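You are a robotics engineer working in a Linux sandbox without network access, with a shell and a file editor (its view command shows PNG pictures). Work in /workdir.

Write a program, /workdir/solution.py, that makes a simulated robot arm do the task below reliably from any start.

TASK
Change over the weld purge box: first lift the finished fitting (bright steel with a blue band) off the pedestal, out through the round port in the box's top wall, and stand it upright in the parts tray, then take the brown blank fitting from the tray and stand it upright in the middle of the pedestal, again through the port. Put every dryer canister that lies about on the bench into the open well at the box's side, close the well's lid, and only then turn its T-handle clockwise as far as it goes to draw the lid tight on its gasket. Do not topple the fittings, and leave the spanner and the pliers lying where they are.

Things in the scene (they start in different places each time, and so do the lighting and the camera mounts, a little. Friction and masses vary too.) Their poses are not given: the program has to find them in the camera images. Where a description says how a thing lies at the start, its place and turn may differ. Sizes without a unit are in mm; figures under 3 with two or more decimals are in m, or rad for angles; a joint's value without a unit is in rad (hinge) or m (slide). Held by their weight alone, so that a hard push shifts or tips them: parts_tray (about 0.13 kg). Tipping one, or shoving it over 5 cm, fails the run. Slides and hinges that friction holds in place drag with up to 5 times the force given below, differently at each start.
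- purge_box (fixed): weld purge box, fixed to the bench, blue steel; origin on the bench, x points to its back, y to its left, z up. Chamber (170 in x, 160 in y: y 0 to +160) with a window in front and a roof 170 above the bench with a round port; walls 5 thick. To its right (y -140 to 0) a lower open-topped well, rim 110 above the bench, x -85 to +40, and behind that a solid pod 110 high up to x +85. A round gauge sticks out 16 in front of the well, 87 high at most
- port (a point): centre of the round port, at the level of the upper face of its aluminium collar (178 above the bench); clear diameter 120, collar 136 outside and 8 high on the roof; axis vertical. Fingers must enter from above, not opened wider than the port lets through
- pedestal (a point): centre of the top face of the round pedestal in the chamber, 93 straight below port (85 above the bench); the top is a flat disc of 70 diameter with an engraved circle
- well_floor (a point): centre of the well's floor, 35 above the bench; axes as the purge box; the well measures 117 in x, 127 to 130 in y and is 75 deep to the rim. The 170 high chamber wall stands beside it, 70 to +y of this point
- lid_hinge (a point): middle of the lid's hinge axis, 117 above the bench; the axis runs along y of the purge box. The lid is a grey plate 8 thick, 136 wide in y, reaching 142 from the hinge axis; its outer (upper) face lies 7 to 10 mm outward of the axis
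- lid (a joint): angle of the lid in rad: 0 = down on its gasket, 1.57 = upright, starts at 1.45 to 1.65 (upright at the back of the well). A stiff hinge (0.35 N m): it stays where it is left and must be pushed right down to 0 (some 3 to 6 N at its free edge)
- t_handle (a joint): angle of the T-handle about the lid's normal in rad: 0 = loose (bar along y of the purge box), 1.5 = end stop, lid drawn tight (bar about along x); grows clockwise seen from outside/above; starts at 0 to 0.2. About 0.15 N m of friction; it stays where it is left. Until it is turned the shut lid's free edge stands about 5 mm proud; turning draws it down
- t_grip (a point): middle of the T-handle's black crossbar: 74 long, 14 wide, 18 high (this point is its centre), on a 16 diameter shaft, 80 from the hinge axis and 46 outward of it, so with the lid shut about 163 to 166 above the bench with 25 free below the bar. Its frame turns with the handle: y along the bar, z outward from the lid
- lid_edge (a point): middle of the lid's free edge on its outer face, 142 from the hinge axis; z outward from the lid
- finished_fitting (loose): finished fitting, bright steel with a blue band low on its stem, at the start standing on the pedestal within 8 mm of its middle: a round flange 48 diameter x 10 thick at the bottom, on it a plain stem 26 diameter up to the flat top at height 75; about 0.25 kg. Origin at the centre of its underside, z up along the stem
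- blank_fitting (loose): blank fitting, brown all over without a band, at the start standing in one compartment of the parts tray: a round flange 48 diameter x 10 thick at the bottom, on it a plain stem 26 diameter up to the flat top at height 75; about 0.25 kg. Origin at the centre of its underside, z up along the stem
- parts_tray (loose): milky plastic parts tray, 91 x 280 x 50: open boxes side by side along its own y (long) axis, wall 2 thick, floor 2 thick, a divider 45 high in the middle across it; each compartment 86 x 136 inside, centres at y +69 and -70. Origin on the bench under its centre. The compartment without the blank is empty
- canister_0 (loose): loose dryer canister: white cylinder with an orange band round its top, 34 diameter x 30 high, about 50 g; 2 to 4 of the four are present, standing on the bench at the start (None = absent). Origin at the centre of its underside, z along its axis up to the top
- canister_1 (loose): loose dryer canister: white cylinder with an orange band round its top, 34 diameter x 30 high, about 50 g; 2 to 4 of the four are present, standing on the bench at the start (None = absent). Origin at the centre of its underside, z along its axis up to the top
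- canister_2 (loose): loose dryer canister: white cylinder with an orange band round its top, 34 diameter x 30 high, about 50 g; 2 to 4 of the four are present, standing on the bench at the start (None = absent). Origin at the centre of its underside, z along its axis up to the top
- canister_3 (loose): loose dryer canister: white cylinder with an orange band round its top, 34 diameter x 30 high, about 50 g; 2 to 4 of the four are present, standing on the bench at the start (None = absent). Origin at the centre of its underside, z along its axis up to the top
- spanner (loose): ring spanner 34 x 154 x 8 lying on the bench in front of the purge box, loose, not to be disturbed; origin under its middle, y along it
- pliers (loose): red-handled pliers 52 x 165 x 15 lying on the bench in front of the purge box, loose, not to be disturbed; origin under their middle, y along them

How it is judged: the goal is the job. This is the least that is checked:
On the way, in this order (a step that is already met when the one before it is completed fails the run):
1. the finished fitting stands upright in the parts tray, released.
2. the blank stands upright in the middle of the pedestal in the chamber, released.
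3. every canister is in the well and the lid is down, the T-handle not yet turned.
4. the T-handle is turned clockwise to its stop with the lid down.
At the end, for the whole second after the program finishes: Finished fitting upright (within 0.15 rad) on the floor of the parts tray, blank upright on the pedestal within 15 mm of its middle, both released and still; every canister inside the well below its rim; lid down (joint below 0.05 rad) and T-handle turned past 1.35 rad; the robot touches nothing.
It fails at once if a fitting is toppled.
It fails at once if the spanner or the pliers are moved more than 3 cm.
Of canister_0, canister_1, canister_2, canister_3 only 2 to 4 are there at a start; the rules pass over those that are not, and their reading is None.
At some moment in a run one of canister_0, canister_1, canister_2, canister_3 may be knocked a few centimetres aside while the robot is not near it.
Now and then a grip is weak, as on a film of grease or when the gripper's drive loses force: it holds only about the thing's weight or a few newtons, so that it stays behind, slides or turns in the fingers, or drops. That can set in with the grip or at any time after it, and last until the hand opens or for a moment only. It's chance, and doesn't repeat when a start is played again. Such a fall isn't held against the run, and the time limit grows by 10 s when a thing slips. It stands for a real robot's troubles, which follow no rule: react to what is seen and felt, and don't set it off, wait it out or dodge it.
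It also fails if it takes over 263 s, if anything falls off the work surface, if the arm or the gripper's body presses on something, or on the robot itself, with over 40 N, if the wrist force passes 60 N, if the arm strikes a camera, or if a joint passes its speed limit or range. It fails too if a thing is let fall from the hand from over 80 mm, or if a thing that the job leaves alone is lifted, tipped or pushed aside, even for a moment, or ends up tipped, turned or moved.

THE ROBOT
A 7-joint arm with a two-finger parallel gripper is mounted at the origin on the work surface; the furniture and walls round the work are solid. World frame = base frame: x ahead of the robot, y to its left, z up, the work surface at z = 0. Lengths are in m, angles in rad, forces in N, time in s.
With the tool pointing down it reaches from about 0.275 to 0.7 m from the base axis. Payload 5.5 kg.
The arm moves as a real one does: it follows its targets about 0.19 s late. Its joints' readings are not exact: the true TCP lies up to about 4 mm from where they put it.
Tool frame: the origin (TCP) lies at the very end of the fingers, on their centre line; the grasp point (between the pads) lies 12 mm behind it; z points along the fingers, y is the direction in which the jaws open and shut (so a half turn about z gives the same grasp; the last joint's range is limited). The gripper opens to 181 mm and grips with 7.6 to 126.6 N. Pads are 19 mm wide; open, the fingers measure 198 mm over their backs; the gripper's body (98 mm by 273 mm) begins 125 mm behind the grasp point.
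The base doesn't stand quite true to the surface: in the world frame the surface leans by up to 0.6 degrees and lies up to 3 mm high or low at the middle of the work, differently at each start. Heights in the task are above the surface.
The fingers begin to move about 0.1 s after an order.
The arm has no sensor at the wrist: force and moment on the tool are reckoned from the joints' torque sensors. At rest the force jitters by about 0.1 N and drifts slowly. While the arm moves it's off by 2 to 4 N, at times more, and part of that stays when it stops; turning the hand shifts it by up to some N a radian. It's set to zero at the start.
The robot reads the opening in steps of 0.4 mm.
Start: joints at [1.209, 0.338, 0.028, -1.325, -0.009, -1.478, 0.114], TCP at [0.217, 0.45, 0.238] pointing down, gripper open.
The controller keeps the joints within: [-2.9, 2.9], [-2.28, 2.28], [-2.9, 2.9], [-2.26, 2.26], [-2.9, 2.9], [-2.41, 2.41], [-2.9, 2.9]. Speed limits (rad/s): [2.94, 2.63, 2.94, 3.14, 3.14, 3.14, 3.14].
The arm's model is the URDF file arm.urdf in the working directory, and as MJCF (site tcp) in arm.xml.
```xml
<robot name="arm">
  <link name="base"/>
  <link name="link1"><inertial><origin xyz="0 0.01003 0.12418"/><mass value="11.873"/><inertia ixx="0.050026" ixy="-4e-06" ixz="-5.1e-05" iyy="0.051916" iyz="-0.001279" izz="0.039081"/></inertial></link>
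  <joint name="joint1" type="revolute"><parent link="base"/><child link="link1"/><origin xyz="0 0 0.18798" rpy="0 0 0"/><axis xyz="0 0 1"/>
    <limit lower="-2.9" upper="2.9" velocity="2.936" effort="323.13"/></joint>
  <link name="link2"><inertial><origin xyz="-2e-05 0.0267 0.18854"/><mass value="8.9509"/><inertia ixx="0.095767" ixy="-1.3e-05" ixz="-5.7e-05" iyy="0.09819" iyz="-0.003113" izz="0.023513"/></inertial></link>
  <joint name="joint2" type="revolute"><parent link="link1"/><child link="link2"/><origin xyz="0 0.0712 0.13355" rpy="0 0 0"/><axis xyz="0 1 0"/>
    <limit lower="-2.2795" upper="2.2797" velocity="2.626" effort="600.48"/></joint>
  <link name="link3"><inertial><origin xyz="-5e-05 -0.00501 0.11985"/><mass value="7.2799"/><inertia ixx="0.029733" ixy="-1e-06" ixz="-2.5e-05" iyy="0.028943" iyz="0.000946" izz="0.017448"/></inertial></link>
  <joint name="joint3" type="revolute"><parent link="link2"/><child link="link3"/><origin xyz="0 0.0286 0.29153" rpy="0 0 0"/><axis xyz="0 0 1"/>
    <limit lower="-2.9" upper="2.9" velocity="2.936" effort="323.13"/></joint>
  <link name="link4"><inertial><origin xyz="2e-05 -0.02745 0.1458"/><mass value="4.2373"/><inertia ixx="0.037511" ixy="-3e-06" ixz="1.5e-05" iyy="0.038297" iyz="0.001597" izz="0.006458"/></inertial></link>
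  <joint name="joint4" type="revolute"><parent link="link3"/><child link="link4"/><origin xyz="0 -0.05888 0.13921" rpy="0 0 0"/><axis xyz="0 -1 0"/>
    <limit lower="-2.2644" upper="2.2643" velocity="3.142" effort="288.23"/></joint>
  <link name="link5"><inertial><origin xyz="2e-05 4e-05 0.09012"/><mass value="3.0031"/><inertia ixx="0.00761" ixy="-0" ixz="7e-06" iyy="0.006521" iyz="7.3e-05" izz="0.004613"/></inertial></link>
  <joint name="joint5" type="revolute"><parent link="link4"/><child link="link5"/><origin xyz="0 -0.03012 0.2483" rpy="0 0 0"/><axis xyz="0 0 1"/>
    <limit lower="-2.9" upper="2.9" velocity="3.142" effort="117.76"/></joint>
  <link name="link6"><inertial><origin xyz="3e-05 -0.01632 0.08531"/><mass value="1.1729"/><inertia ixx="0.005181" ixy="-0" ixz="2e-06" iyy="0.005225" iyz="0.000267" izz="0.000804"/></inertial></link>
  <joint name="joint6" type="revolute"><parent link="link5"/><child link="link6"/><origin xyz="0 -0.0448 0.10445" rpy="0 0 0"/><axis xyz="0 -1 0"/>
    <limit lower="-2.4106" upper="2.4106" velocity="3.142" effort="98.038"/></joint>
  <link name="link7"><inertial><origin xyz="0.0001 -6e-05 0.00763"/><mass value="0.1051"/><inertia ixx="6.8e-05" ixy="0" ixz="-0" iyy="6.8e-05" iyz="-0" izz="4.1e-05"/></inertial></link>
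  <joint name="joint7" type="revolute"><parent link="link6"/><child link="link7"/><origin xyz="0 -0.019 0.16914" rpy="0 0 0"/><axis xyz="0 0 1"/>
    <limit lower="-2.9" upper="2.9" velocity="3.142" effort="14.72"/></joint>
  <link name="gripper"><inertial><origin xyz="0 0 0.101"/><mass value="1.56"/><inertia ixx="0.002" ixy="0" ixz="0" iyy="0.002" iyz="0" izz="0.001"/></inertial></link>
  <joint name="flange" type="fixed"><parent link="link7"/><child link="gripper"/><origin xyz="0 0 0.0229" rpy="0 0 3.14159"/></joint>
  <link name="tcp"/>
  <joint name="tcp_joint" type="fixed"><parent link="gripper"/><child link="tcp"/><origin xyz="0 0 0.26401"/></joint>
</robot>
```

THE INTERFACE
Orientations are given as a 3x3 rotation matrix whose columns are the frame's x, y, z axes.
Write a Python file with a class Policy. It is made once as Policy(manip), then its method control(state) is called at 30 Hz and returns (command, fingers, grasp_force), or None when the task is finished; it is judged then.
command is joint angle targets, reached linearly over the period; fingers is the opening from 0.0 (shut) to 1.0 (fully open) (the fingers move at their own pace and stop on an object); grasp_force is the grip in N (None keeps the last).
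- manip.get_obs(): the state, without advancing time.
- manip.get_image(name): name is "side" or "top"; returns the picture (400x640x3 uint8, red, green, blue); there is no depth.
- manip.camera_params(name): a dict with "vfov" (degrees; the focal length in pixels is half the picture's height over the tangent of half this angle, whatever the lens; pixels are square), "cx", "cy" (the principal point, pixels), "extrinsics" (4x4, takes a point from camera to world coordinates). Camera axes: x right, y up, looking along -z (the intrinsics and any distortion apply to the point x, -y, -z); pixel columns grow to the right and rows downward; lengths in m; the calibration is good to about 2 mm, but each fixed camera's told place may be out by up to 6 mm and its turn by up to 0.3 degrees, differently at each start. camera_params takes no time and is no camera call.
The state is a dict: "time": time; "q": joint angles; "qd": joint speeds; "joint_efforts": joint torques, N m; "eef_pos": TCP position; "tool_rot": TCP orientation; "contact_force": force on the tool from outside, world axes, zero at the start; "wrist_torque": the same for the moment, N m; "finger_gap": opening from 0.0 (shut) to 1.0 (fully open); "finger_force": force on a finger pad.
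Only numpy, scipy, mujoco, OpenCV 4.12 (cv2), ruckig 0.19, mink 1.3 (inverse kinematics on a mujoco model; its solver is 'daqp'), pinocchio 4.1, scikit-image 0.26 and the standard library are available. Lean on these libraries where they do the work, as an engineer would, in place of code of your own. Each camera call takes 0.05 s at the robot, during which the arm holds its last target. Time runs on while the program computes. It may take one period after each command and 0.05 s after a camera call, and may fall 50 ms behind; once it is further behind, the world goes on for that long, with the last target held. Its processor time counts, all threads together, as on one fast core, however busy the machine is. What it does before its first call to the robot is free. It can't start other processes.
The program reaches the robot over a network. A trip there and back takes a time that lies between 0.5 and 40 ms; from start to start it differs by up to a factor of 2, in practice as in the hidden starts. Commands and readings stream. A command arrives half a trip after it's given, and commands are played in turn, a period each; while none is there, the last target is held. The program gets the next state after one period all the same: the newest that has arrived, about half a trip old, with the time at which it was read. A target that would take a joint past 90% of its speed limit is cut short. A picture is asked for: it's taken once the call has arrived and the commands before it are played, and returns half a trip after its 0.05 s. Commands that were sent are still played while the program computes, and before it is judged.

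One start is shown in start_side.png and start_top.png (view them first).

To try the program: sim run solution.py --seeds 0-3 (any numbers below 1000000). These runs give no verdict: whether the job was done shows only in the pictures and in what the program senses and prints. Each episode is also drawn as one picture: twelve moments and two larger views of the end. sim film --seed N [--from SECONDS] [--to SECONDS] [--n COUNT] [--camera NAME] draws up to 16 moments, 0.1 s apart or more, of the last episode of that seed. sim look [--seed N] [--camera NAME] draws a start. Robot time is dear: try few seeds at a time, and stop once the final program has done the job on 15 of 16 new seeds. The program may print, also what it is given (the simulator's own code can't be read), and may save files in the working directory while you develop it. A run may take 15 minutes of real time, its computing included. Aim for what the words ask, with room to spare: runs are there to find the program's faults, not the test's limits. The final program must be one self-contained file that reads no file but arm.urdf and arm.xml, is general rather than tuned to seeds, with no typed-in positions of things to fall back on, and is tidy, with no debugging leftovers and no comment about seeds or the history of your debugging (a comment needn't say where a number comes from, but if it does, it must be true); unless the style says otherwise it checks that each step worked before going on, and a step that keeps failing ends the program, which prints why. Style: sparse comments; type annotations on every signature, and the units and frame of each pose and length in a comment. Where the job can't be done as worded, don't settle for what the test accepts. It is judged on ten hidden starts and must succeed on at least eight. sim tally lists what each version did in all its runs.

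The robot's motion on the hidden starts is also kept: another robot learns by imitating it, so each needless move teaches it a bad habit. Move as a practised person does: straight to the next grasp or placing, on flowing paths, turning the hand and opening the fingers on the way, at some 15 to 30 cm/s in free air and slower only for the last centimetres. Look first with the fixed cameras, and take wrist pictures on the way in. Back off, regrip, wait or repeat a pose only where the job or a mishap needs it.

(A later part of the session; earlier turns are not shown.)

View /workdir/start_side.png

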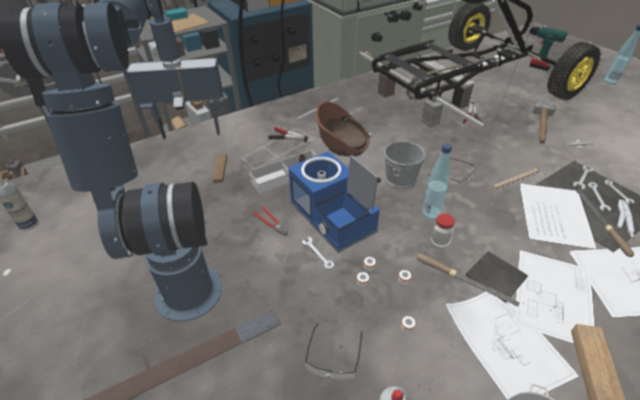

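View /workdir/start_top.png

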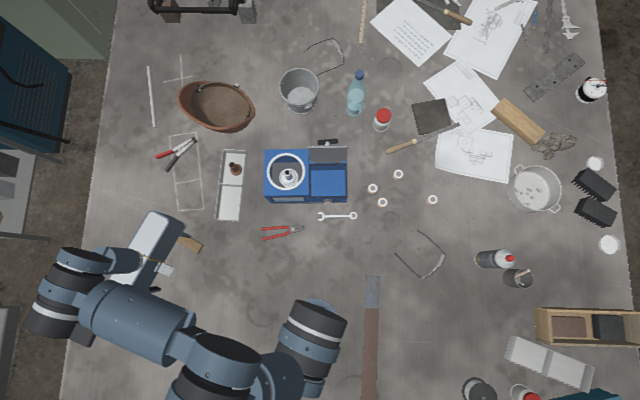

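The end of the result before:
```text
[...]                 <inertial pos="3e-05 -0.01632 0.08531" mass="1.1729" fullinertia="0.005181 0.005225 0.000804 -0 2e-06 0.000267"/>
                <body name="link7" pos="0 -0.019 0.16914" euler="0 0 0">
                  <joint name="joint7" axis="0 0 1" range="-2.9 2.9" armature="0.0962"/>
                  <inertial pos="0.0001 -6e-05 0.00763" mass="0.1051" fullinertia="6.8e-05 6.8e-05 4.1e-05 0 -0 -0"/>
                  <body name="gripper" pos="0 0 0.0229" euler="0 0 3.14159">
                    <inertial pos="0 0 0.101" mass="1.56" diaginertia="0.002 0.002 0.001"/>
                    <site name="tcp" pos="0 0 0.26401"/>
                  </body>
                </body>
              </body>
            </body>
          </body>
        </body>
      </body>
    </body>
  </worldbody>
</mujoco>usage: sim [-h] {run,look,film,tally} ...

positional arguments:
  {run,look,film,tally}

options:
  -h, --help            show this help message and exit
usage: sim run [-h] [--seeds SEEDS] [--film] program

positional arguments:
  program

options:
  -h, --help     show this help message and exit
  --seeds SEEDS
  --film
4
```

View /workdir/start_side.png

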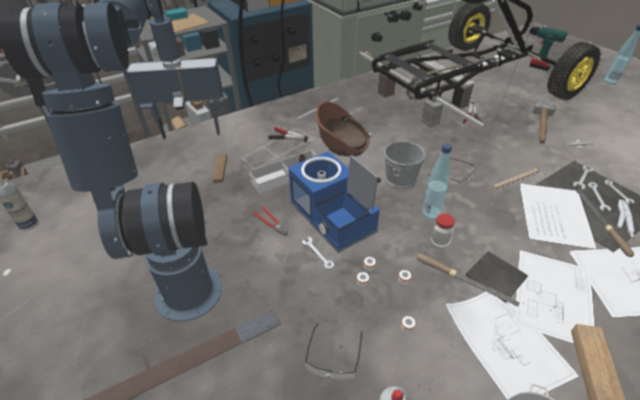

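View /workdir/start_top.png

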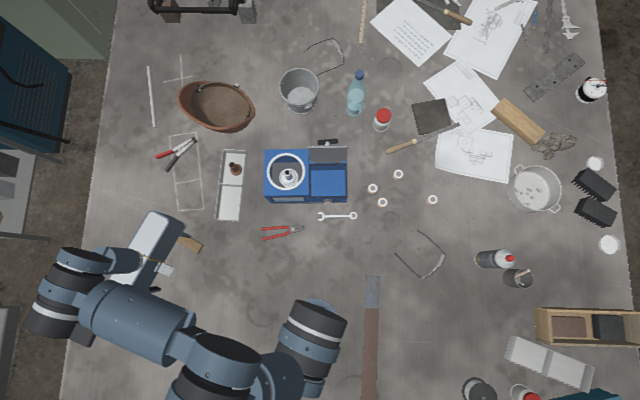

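```bash
cd /workdir; ls -la . pics; sim look --help; sim film --help; sim tally; sim look --seed 1; ls pics; which python python3; python3 -c "import matplotlib; print(matplotlib.__version__)"
```

```text
.:
total 676
drwxr-xr-x  3 agent agent   4096 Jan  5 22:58 .
drwxr-xr-x 23 root  root    4096 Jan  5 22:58 ..
-rw-r--r--  1 agent agent   3493 Jan  1  1970 arm.urdf
-rw-r--r--  1 agent agent   2426 Jan  1  1970 arm.xml
drwxr-xr-x  2 agent agent   4096 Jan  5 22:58 pics
-rw-r--r--  1 agent agent 319865 Jan  1  1970 start_side.png
-rw-r--r--  1 agent agent 345780 Jan  1  1970 start_top.png

pics:
total 8
drwxr-xr-x 2 agent agent 4096 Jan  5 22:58 .
drwxr-xr-x 3 agent agent 4096 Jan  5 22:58 ..
usage: sim look [-h] [--seed SEED] [--camera CAMERA]

options:
  -h, --help       show this help message and exit
  --seed SEED
  --camera CAMERA
usage: sim film [-h] [--seed SEED] [--from START] [--to STOP] [--n N]
                [--camera CAMERA]

options:
  -h, --help       show this help message and exit
  --seed SEED
  --from START
  --to STOP
  --n N
  --camera CAMERA
no runs yet
picture: /workdir/pics/look_1.png
look_1.png
/bin/python
/bin/python3
Traceback (most recent call last):
  File "<string>", line 1, in <module>
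    import matplotlib; print(matplotlib.__version__)
    ^^^^^^^^^^^^^^^^^
ModuleNotFoundError: No module named 'matplotlib'
```

View /workdir/pics/look_1.png

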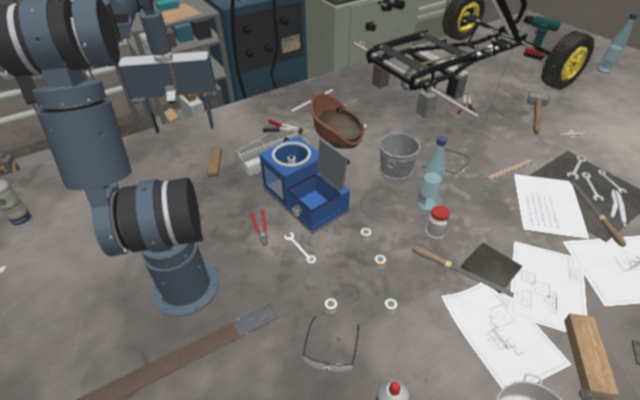

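```bash
cd /workdir; mkdir -p data dev; cat > dev/grab.py <<'E'
import numpy as np, pickle, time, os
class Policy:
    def __init__(s, m):
        s.m=m
    def control(s, st):
        d={n:(s.m.get_image(n), s.m.camera_params(n)) for n in ('top','side')}
        d['top2']=s.m.get_image('top'); d['side2']=s.m.get_image('side')
        d['st']=st
        tag='%08d'%(abs(hash(float(d['top'][1]['extrinsics'][0][3])))%10**8)
        pickle.dump(d,open('/workdir/data/g_%s.pkl'%tag,'wb'))
        print('TAG',tag); print(d['top'][1], d['side'][1]); print(st)
        return None
E
time sim run dev/grab.py --seeds 0-1; ls data pics
```

```text
seed 0: ran (1.57 s)
  peaks (forces smoothed over 0.04 s; joint_speed as a share of its limit): {'wrist_N': 0.03, 'joint_speed': 0.0}
  printed:
    TAG 78582976
    {'vfov': 55.80832383216212, 'cx': 322.93186883134854, 'cy': 195.4779174157924, 'extrinsics': array([[-0.0044073 ,  0.97827249, -0.20727642,  0.2137766 ],
           [-0.99998015, -0.00524499, -0.00349202, -0.0263643 ],
           [-0.00450331,  0.20725692,  0.97827618,  1.45484529],
           [ 0.        ,  0.        ,  0.        ,  1.        ]])} {'vfov': 51.14419970752055, 'cx': 322.3878188302852, 'cy': 203.20201880737676, 'extrinsics': array([[ 0.82982498,  0.3881774 , -0.40088503, -0.05824467],
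           [-0.55759537,  0.54866325, -0.62294144, -0.86503047],
           [-0.0218609 ,  0.74046401,  0.67174039,  1.04878065],
           [ 0.        ,  0.        ,  0.        ,  1.        ]])}
    {'time': 0.0, 'q': array([ 1.20878043,  0.33866945,  0.02812428, -1.32553115, -0.0092018 ,
           -1.47855212,  0.11413814]), 'qd': array([-0.00161042, -0.00072824, -0.00152356,  0.00079848,  0.00116092,
            0.00132157,  0.00034522]), 'joint_efforts': array([-6.83028029e-02, -5.55670922e+01, -3.47167885e+00,  2.57128305e+01,
           -1.78209224e+00, -9.99590862e-03,  2.01828575e-02]), 'eef_pos': array([0.21675535, 0.45024165, 0.23805463]), 'tool_rot': array([[ 4.33856788e-01,  9.00981702e-01, -5.09813883e-04],
           [ 9.00981239e-01, -4.33857083e-01, -9.15392513e-04],
           [-1.04593827e-03, -6.21834889e-05, -9.99999451e-01]]), 'contact_force': array([0., 0., 0.]), 'wrist_torque': array([-0.0019098 , -0.00123533, -0.00287264]), 'finger_force': 0.0, 'finger_gap': 0.999684804246848}
seed 1: ran (1.57 s)
  peaks (forces smoothed over 0.04 s; joint_speed as a share of its limit): {'wrist_N': 0.04, 'joint_speed': 0.0}
  printed:
    TAG 94321280
    {'vfov': 55.80832383216212, 'cx': 322.93186883134854, 'cy': 195.4779174157924, 'extrinsics': array([[-0.01896727,  0.98433429, -0.17528902,  0.22529521],
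           [-0.9998122 , -0.01797632,  0.00723946, -0.02816433],
           [ 0.003975  ,  0.17539342,  0.9844904 ,  1.44955164],
           [ 0.        ,  0.        ,  0.        ,  1.        ]])} {'vfov': 51.14419970752055, 'cx': 322.3878188302852, 'cy': 203.20201880737676, 'extrinsics': array([[ 0.83827547,  0.39147242, -0.37953074, -0.03192858],
           [-0.54505712,  0.58328314, -0.60224041, -0.85359894],
           [-0.01438663,  0.7117093 ,  0.70232678,  1.07836595],
           [ 0.        ,  0.        ,  0.        ,  1.        ]])}
    {'time': 0.0, 'q': array([ 1.20880976,  0.33868604,  0.02809176, -1.32555695, -0.00919308,
           -1.47849021,  0.11408976]), 'qd': array([-0.00141971, -0.00011302,  0.00154659,  0.00126446,  0.00105626,
            0.00120427,  0.00060755]), 'joint_efforts': array([-5.10013183e-01, -5.48940168e+01, -3.52708272e+00,  2.58044329e+01,
           -1.79436849e+00,  4.84965454e-02,  1.97403236e-02]), 'eef_pos': array([0.2167565 , 0.45025293, 0.23803828]), 'tool_rot': array([[ 4.33814937e-01,  9.01001858e-01, -5.01958651e-04],
           [ 9.01001413e-01, -4.33815223e-01, -8.97772798e-04],
           [-1.02665226e-03, -6.27982044e-05, -9.99999471e-01]]), 'contact_force': array([0., 0., 0.]), 'wrist_torque': array([ 0.00283475, -0.00648579,  0.00191889]), 'finger_force': 0.0, 'finger_gap': 0.999684804246848}
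2 run
data:
g_78582976.pkl
g_94321280.pkl

pics:
look_1.png

real	0m4.067s
user	0m0.020s
sys	0m0.012s
```

```bash
cd /workdir; mv data/g_78582976.pkl data/s0.pkl; mv data/g_94321280.pkl data/s1.pkl; sim run dev/grab.py --seeds 2-13 > dev/log; python3 - <<'E'
import re,os
t=open('dev/log').read()
for s,g in re.findall(r'seed (\d+):.*?TAG (\d+)',t,re.S): os.rename(f'data/g_{g}.pkl',f'data/s{s}.pkl')
import pickle,cv2,numpy as np
for n,(x0,y0) in dict(top=(170,90),side=(200,110)).items():
  ims=[pickle.load(open(f'data/s{s}.pkl','rb'))[n][0][y0:y0+220,x0:x0+300,::-1] for s in range(12)]
  cv2.imwrite(f'pics/m_{n}.png',cv2.resize(np.vstack([np.hstack(ims[i*3:i*3+3]) for i in range(4)]),None,fx=2,fy=2,interpolation=cv2.INTER_CUBIC))
d=pickle.load(open('data/s0.pkl','rb'))
cv2.imwrite('pics/z_top.png',cv2.resize(d['top'][0][120:250,200:450,::-1],None,fx=7,fy=7,interpolation=cv2.INTER_CUBIC))
cv2.imwrite('pics/z_side.png',cv2.resize(d['side'][0][130:300,230:430,::-1],None,fx=7,fy=7,interpolation=cv2.INTER_CUBIC))
E
```

View /workdir/pics/m_top.png

View /workdir/pics/m_side.png

View /workdir/pics/z_top.png

View /workdir/pics/z_side.png

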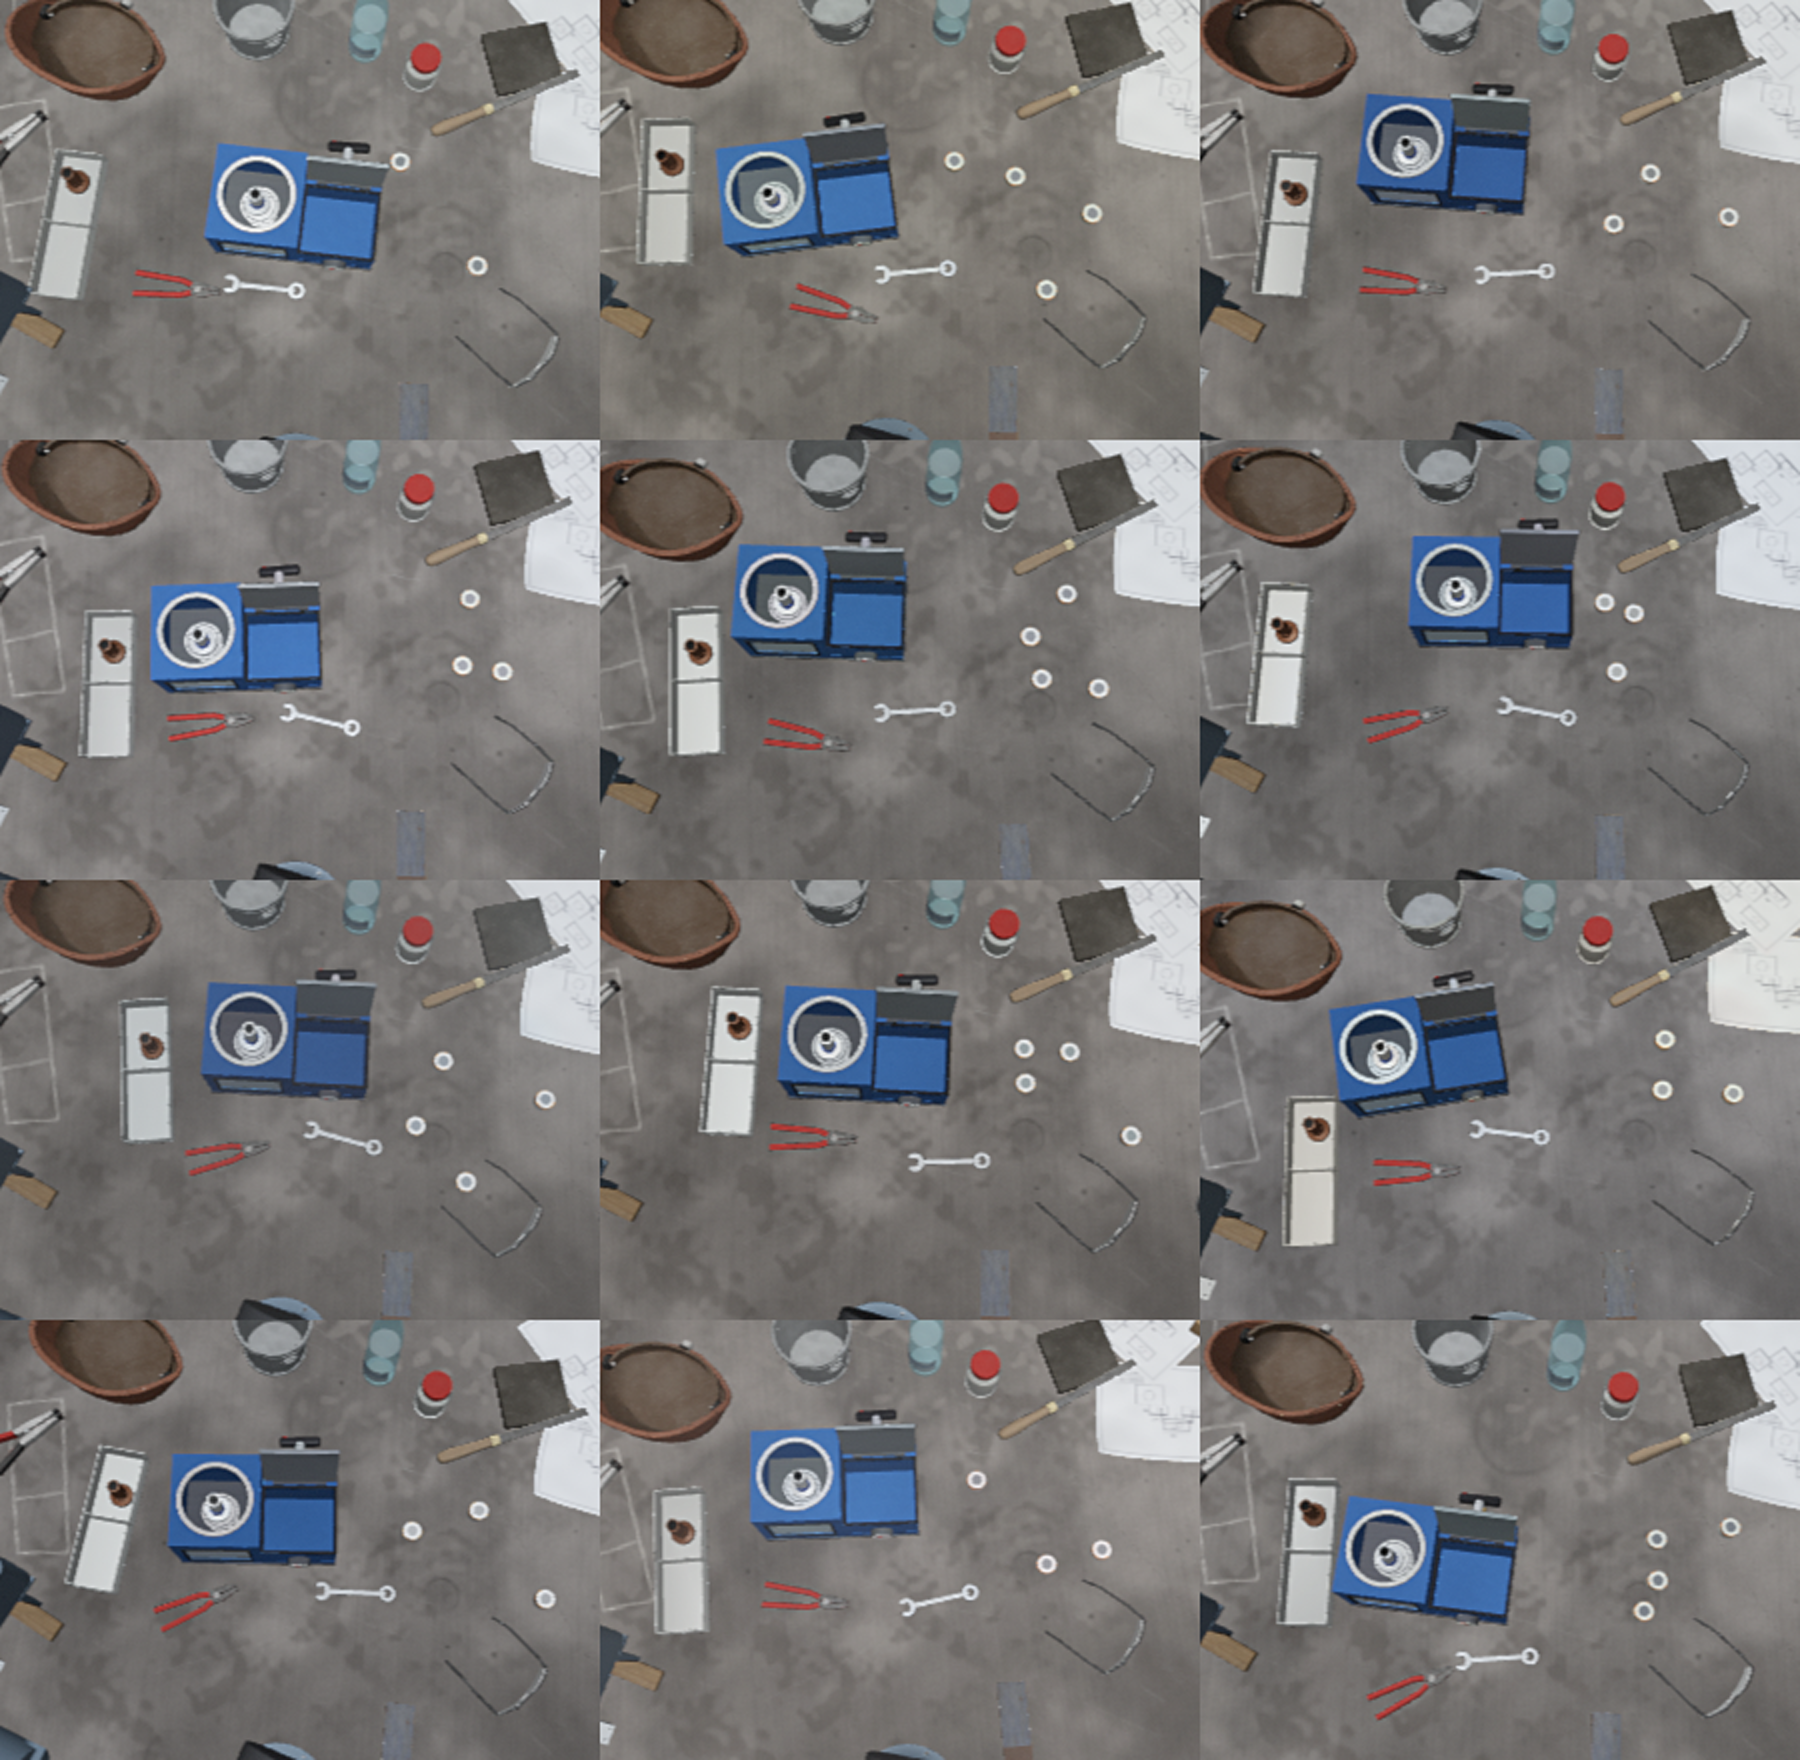

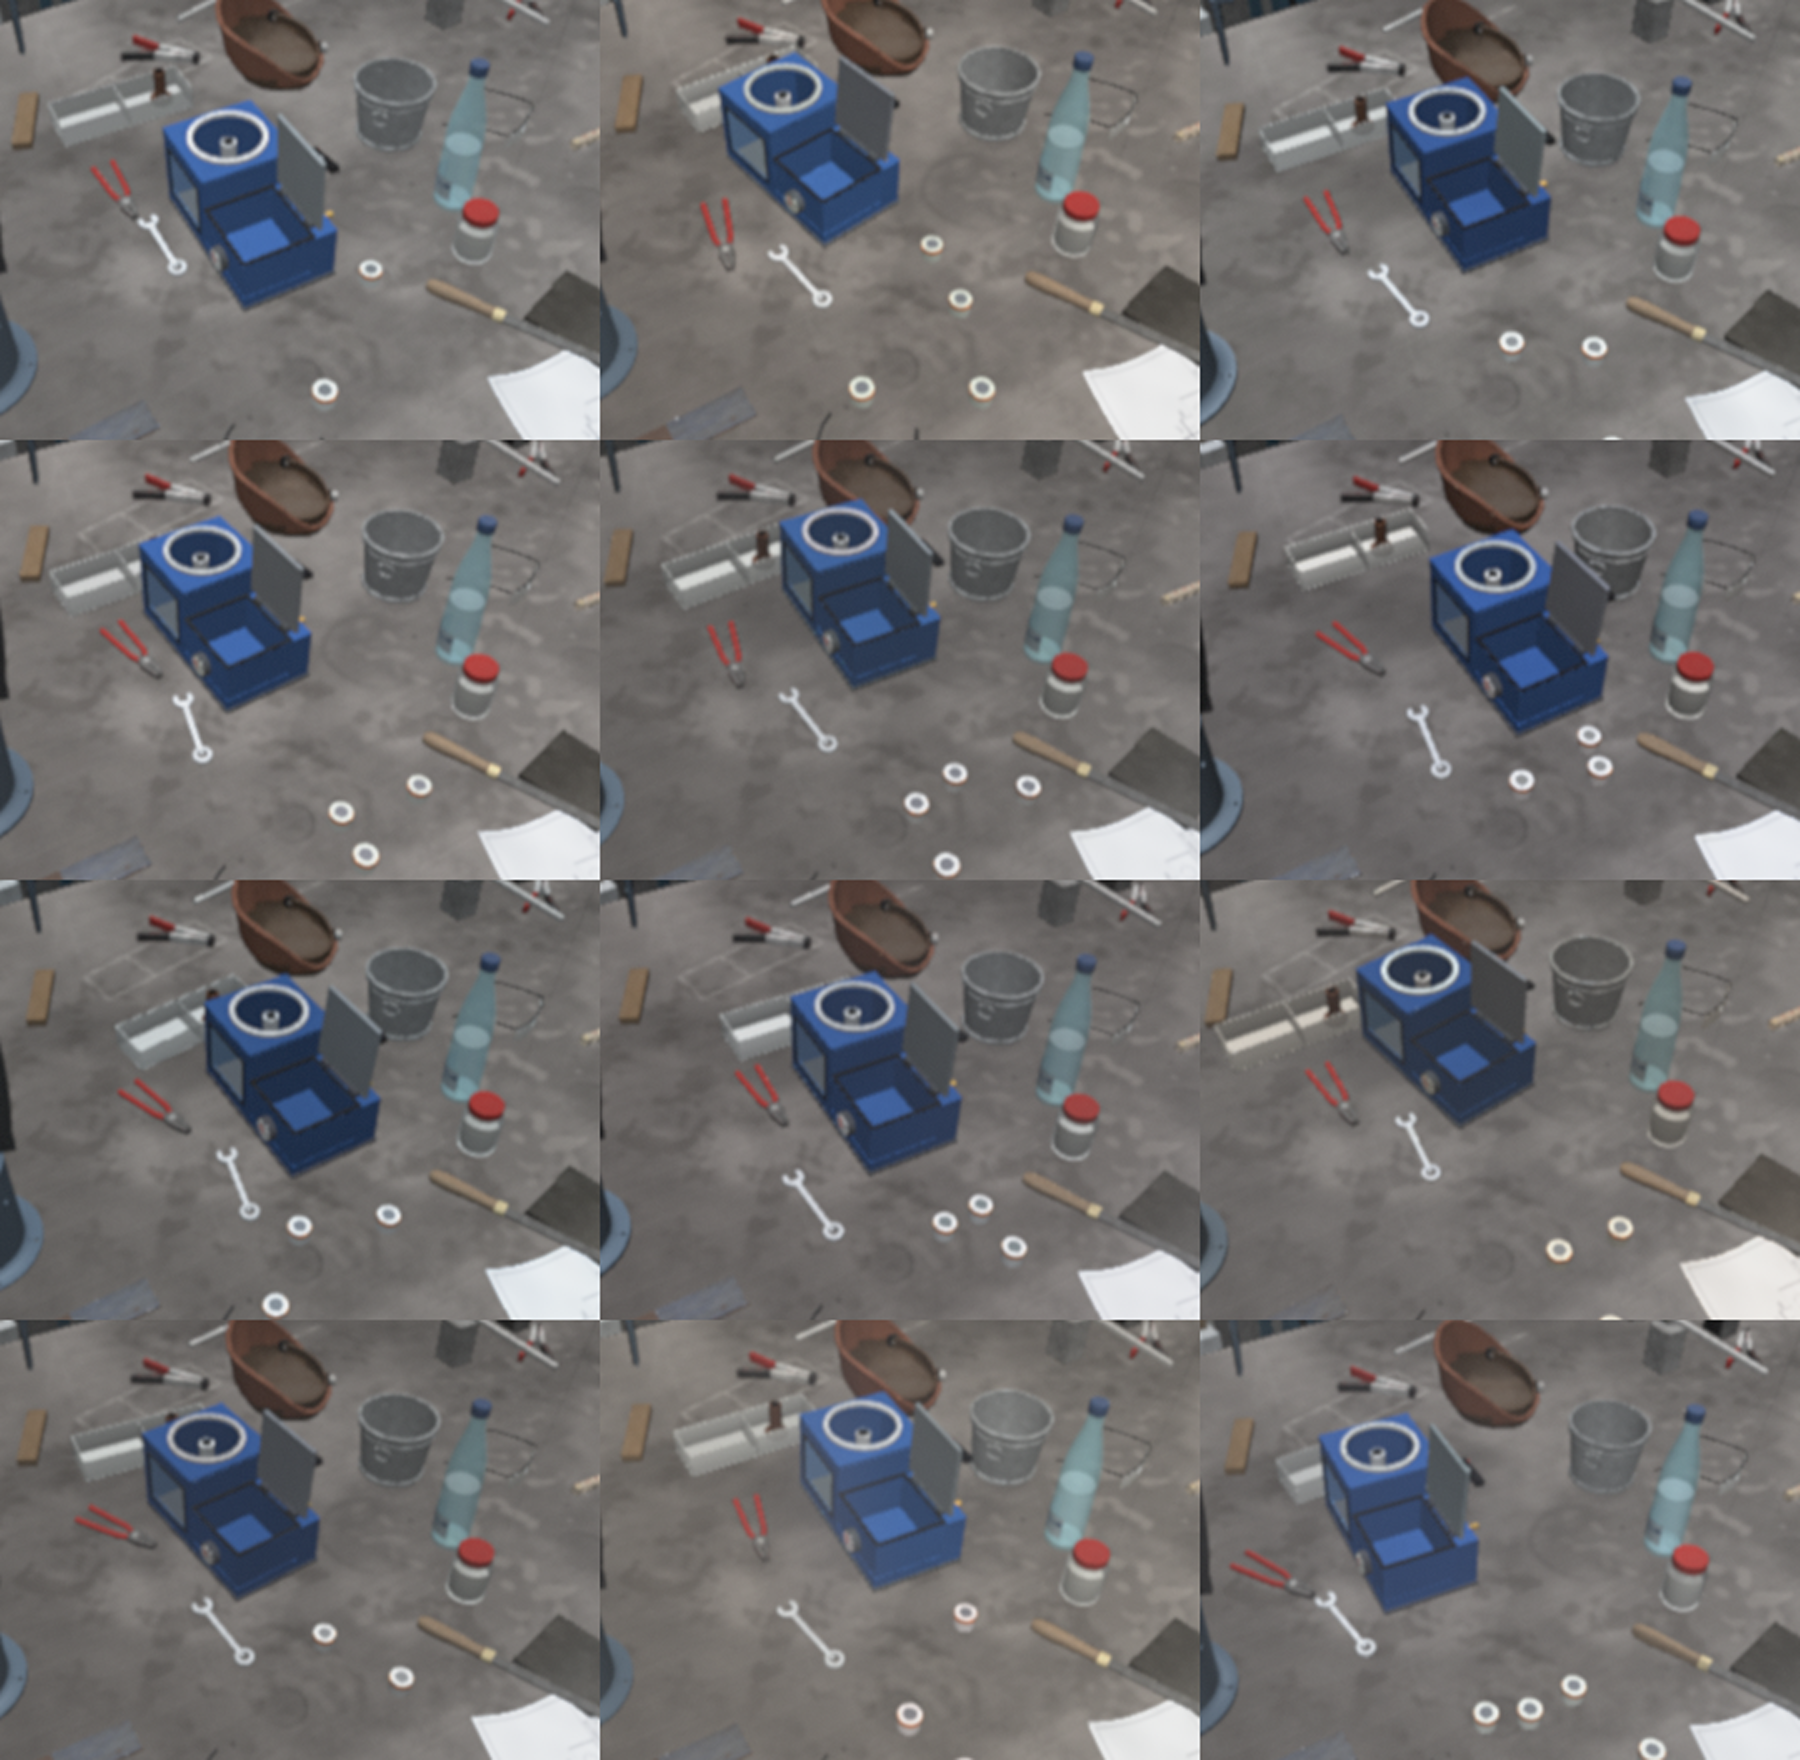

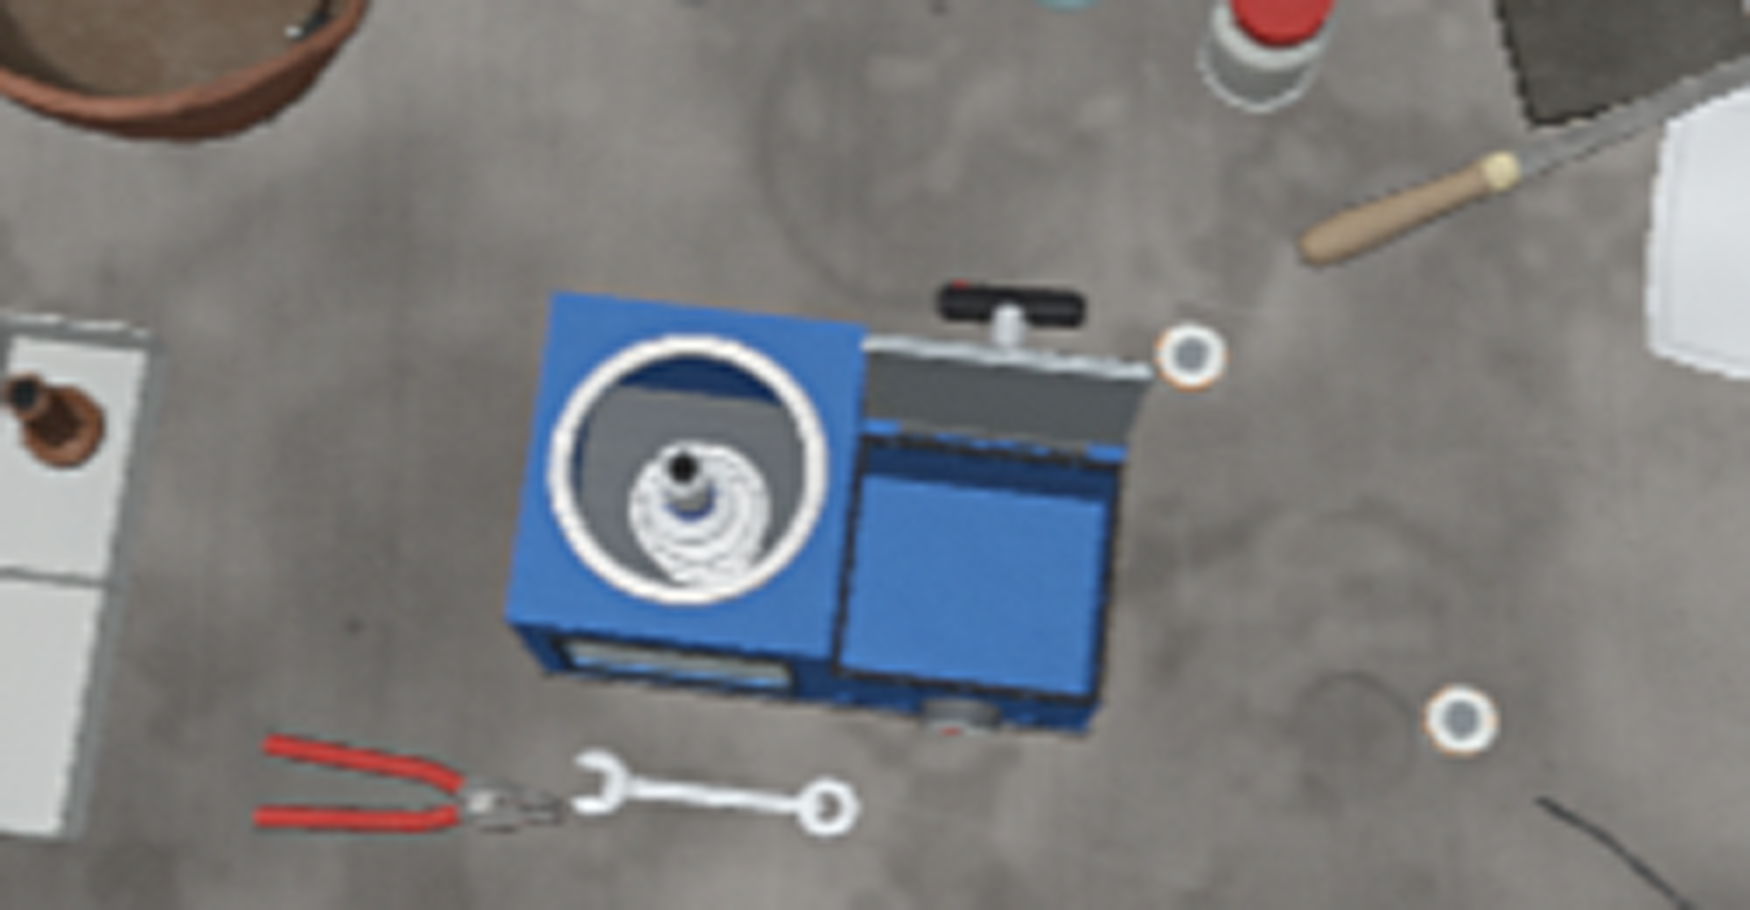

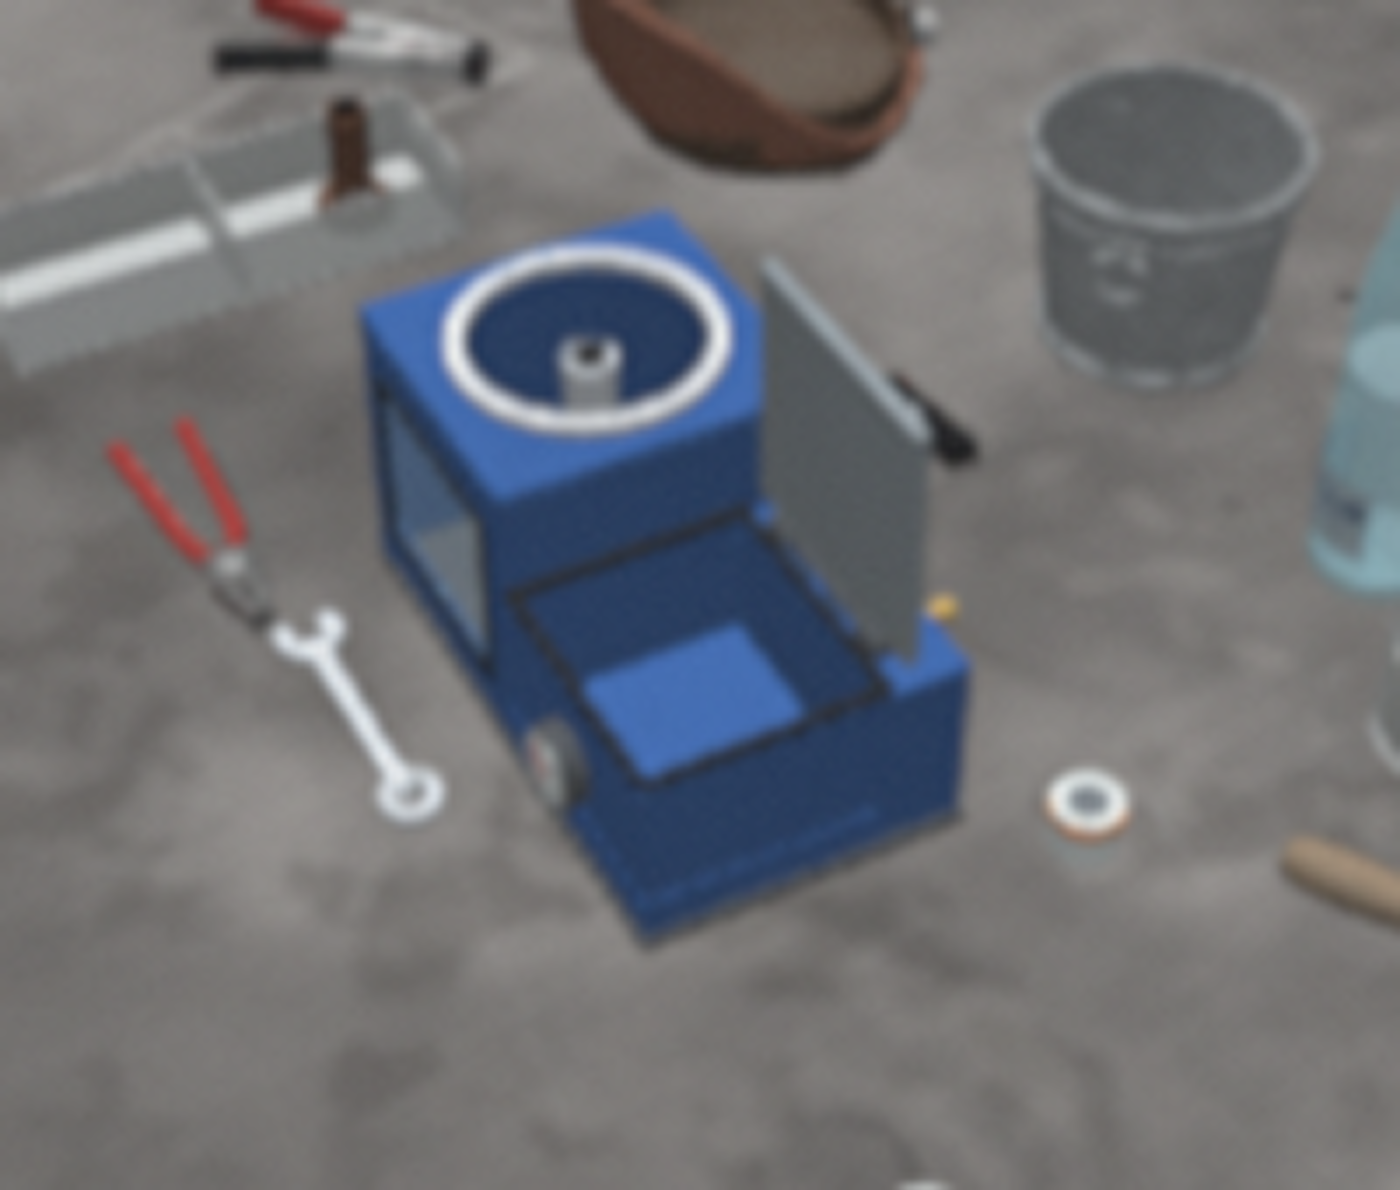

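```bash
cd /workdir; python3 - <<'E'
import pickle,cv2,numpy as np
rows=[]
for s in (0,8,10):
  d=pickle.load(open(f'data/s{s}.pkl','rb'))
  a=d['top'][0][190:370,20:240,::-1]; b=d['side'][0][0:180,70:290,::-1]
  rows.append(np.hstack([a,b]))
cv2.imwrite('pics/z.png',cv2.resize(np.vstack(rows),None,fx=3.6,fy=3.6,interpolation=cv2.INTER_CUBIC))
for s in range(14):
  d=pickle.load(open(f'data/s{s}.pkl','rb'))
  print(s,d['top'][1]['extrinsics'][:3,3].round(3),d['side'][1]['extrinsics'][:3,3].round(3),d['top'][1]['cx'],(d['top'][0].astype(float)-d['top2']).std(),(d['side'][0].astype(float)-d['side2']).std(), d['st']['q'].round(4))
E
```

View /workdir/pics/z.png

```text
0 [ 0.214 -0.026  1.455] [-0.058 -0.865  1.049] 322.93186883134854 1.036367254569731 1.001844982602626 [ 1.2088  0.3387  0.0281 -1.3255 -0.0092 -1.4786  0.1141]
1 [ 0.225 -0.028  1.45 ] [-0.032 -0.854  1.078] 322.93186883134854 1.0651749068544165 0.9906197829235965 [ 1.2088  0.3387  0.0281 -1.3256 -0.0092 -1.4785  0.1141]
2 [ 0.197 -0.047  1.475] [-0.038 -0.867  1.062] 322.93186883134854 1.1148903330418731 1.0290182614886607 [ 1.2088  0.3387  0.0281 -1.3255 -0.0092 -1.4785  0.1141]
3 [ 0.2   -0.041  1.466] [-0.069 -0.865  1.055] 322.93186883134854 1.0478592530807598 1.014954013808746 [ 1.2088  0.3387  0.0281 -1.3255 -0.0092 -1.4785  0.1141]
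4 [ 0.224 -0.027  1.449] [-0.045 -0.851  1.082] 322.93186883134854 1.115569138070696 1.023296242289219 [ 1.2088  0.3387  0.0281 -1.3255 -0.0092 -1.4785  0.1141]
5 [ 0.189 -0.043  1.475] [-0.029 -0.873  1.051] 322.93186883134854 1.1265476969549668 1.0673176767152803 [ 1.2088  0.3387  0.0281 -1.3256 -0.0092 -1.4785  0.1141]
6 [ 0.207 -0.051  1.477] [-0.048 -0.867  1.081] 322.93186883134854 1.104244403191112 1.0582033089418856 [ 1.2088  0.3387  0.0281 -1.3255 -0.0092 -1.4785  0.1141]
7 [ 0.207 -0.03   1.443] [-0.062 -0.887  1.036] 322.93186883134854 1.1073198347124413 1.0311356872793158 [ 1.2088  0.3387  0.0281 -1.3256 -0.0092 -1.4785  0.1141]
8 [ 0.194 -0.022  1.467] [-0.027 -0.849  1.069] 322.93186883134854 1.092941776586656 1.0209241880806623 [ 1.2088  0.3387  0.028  -1.3255 -0.0092 -1.4785  0.1141]
9 [ 0.195 -0.03   1.475] [-0.034 -0.875  1.064] 322.93186883134854 1.12844963059576 1.0277502016977549 [ 1.2088  0.3386  0.0281 -1.3255 -0.0092 -1.4785  0.1141]
10 [ 0.213 -0.04   1.481] [-0.037 -0.843  1.052] 322.93186883134854 1.0259730387758552 0.9613196218414854 [ 1.2088  0.3387  0.0281 -1.3255 -0.0092 -1.4785  0.1141]
11 [ 0.185 -0.027  1.442] [-0.057 -0.858  1.054] 322.93186883134854 1.0810688114761633 0.9896186152556014 [ 1.2088  0.3387  0.0281 -1.3256 -0.0092 -1.4785  0.1141]
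12 [ 0.185 -0.032  1.476] [-0.042 -0.867  1.073] 322.93186883134854 1.1148820330373301 1.0697357647202166 [ 1.2088  0.3387  0.0281 -1.3255 -0.0092 -1.4785  0.1142]
13 [ 0.223 -0.049  1.456] [-0.025 -0.881  1.056] 322.93186883134854 1.0695305718860717 1.0204654779363607 [ 1.2088  0.3387  0.0281 -1.3255 -0.0092 -1.4785  0.1141]
```

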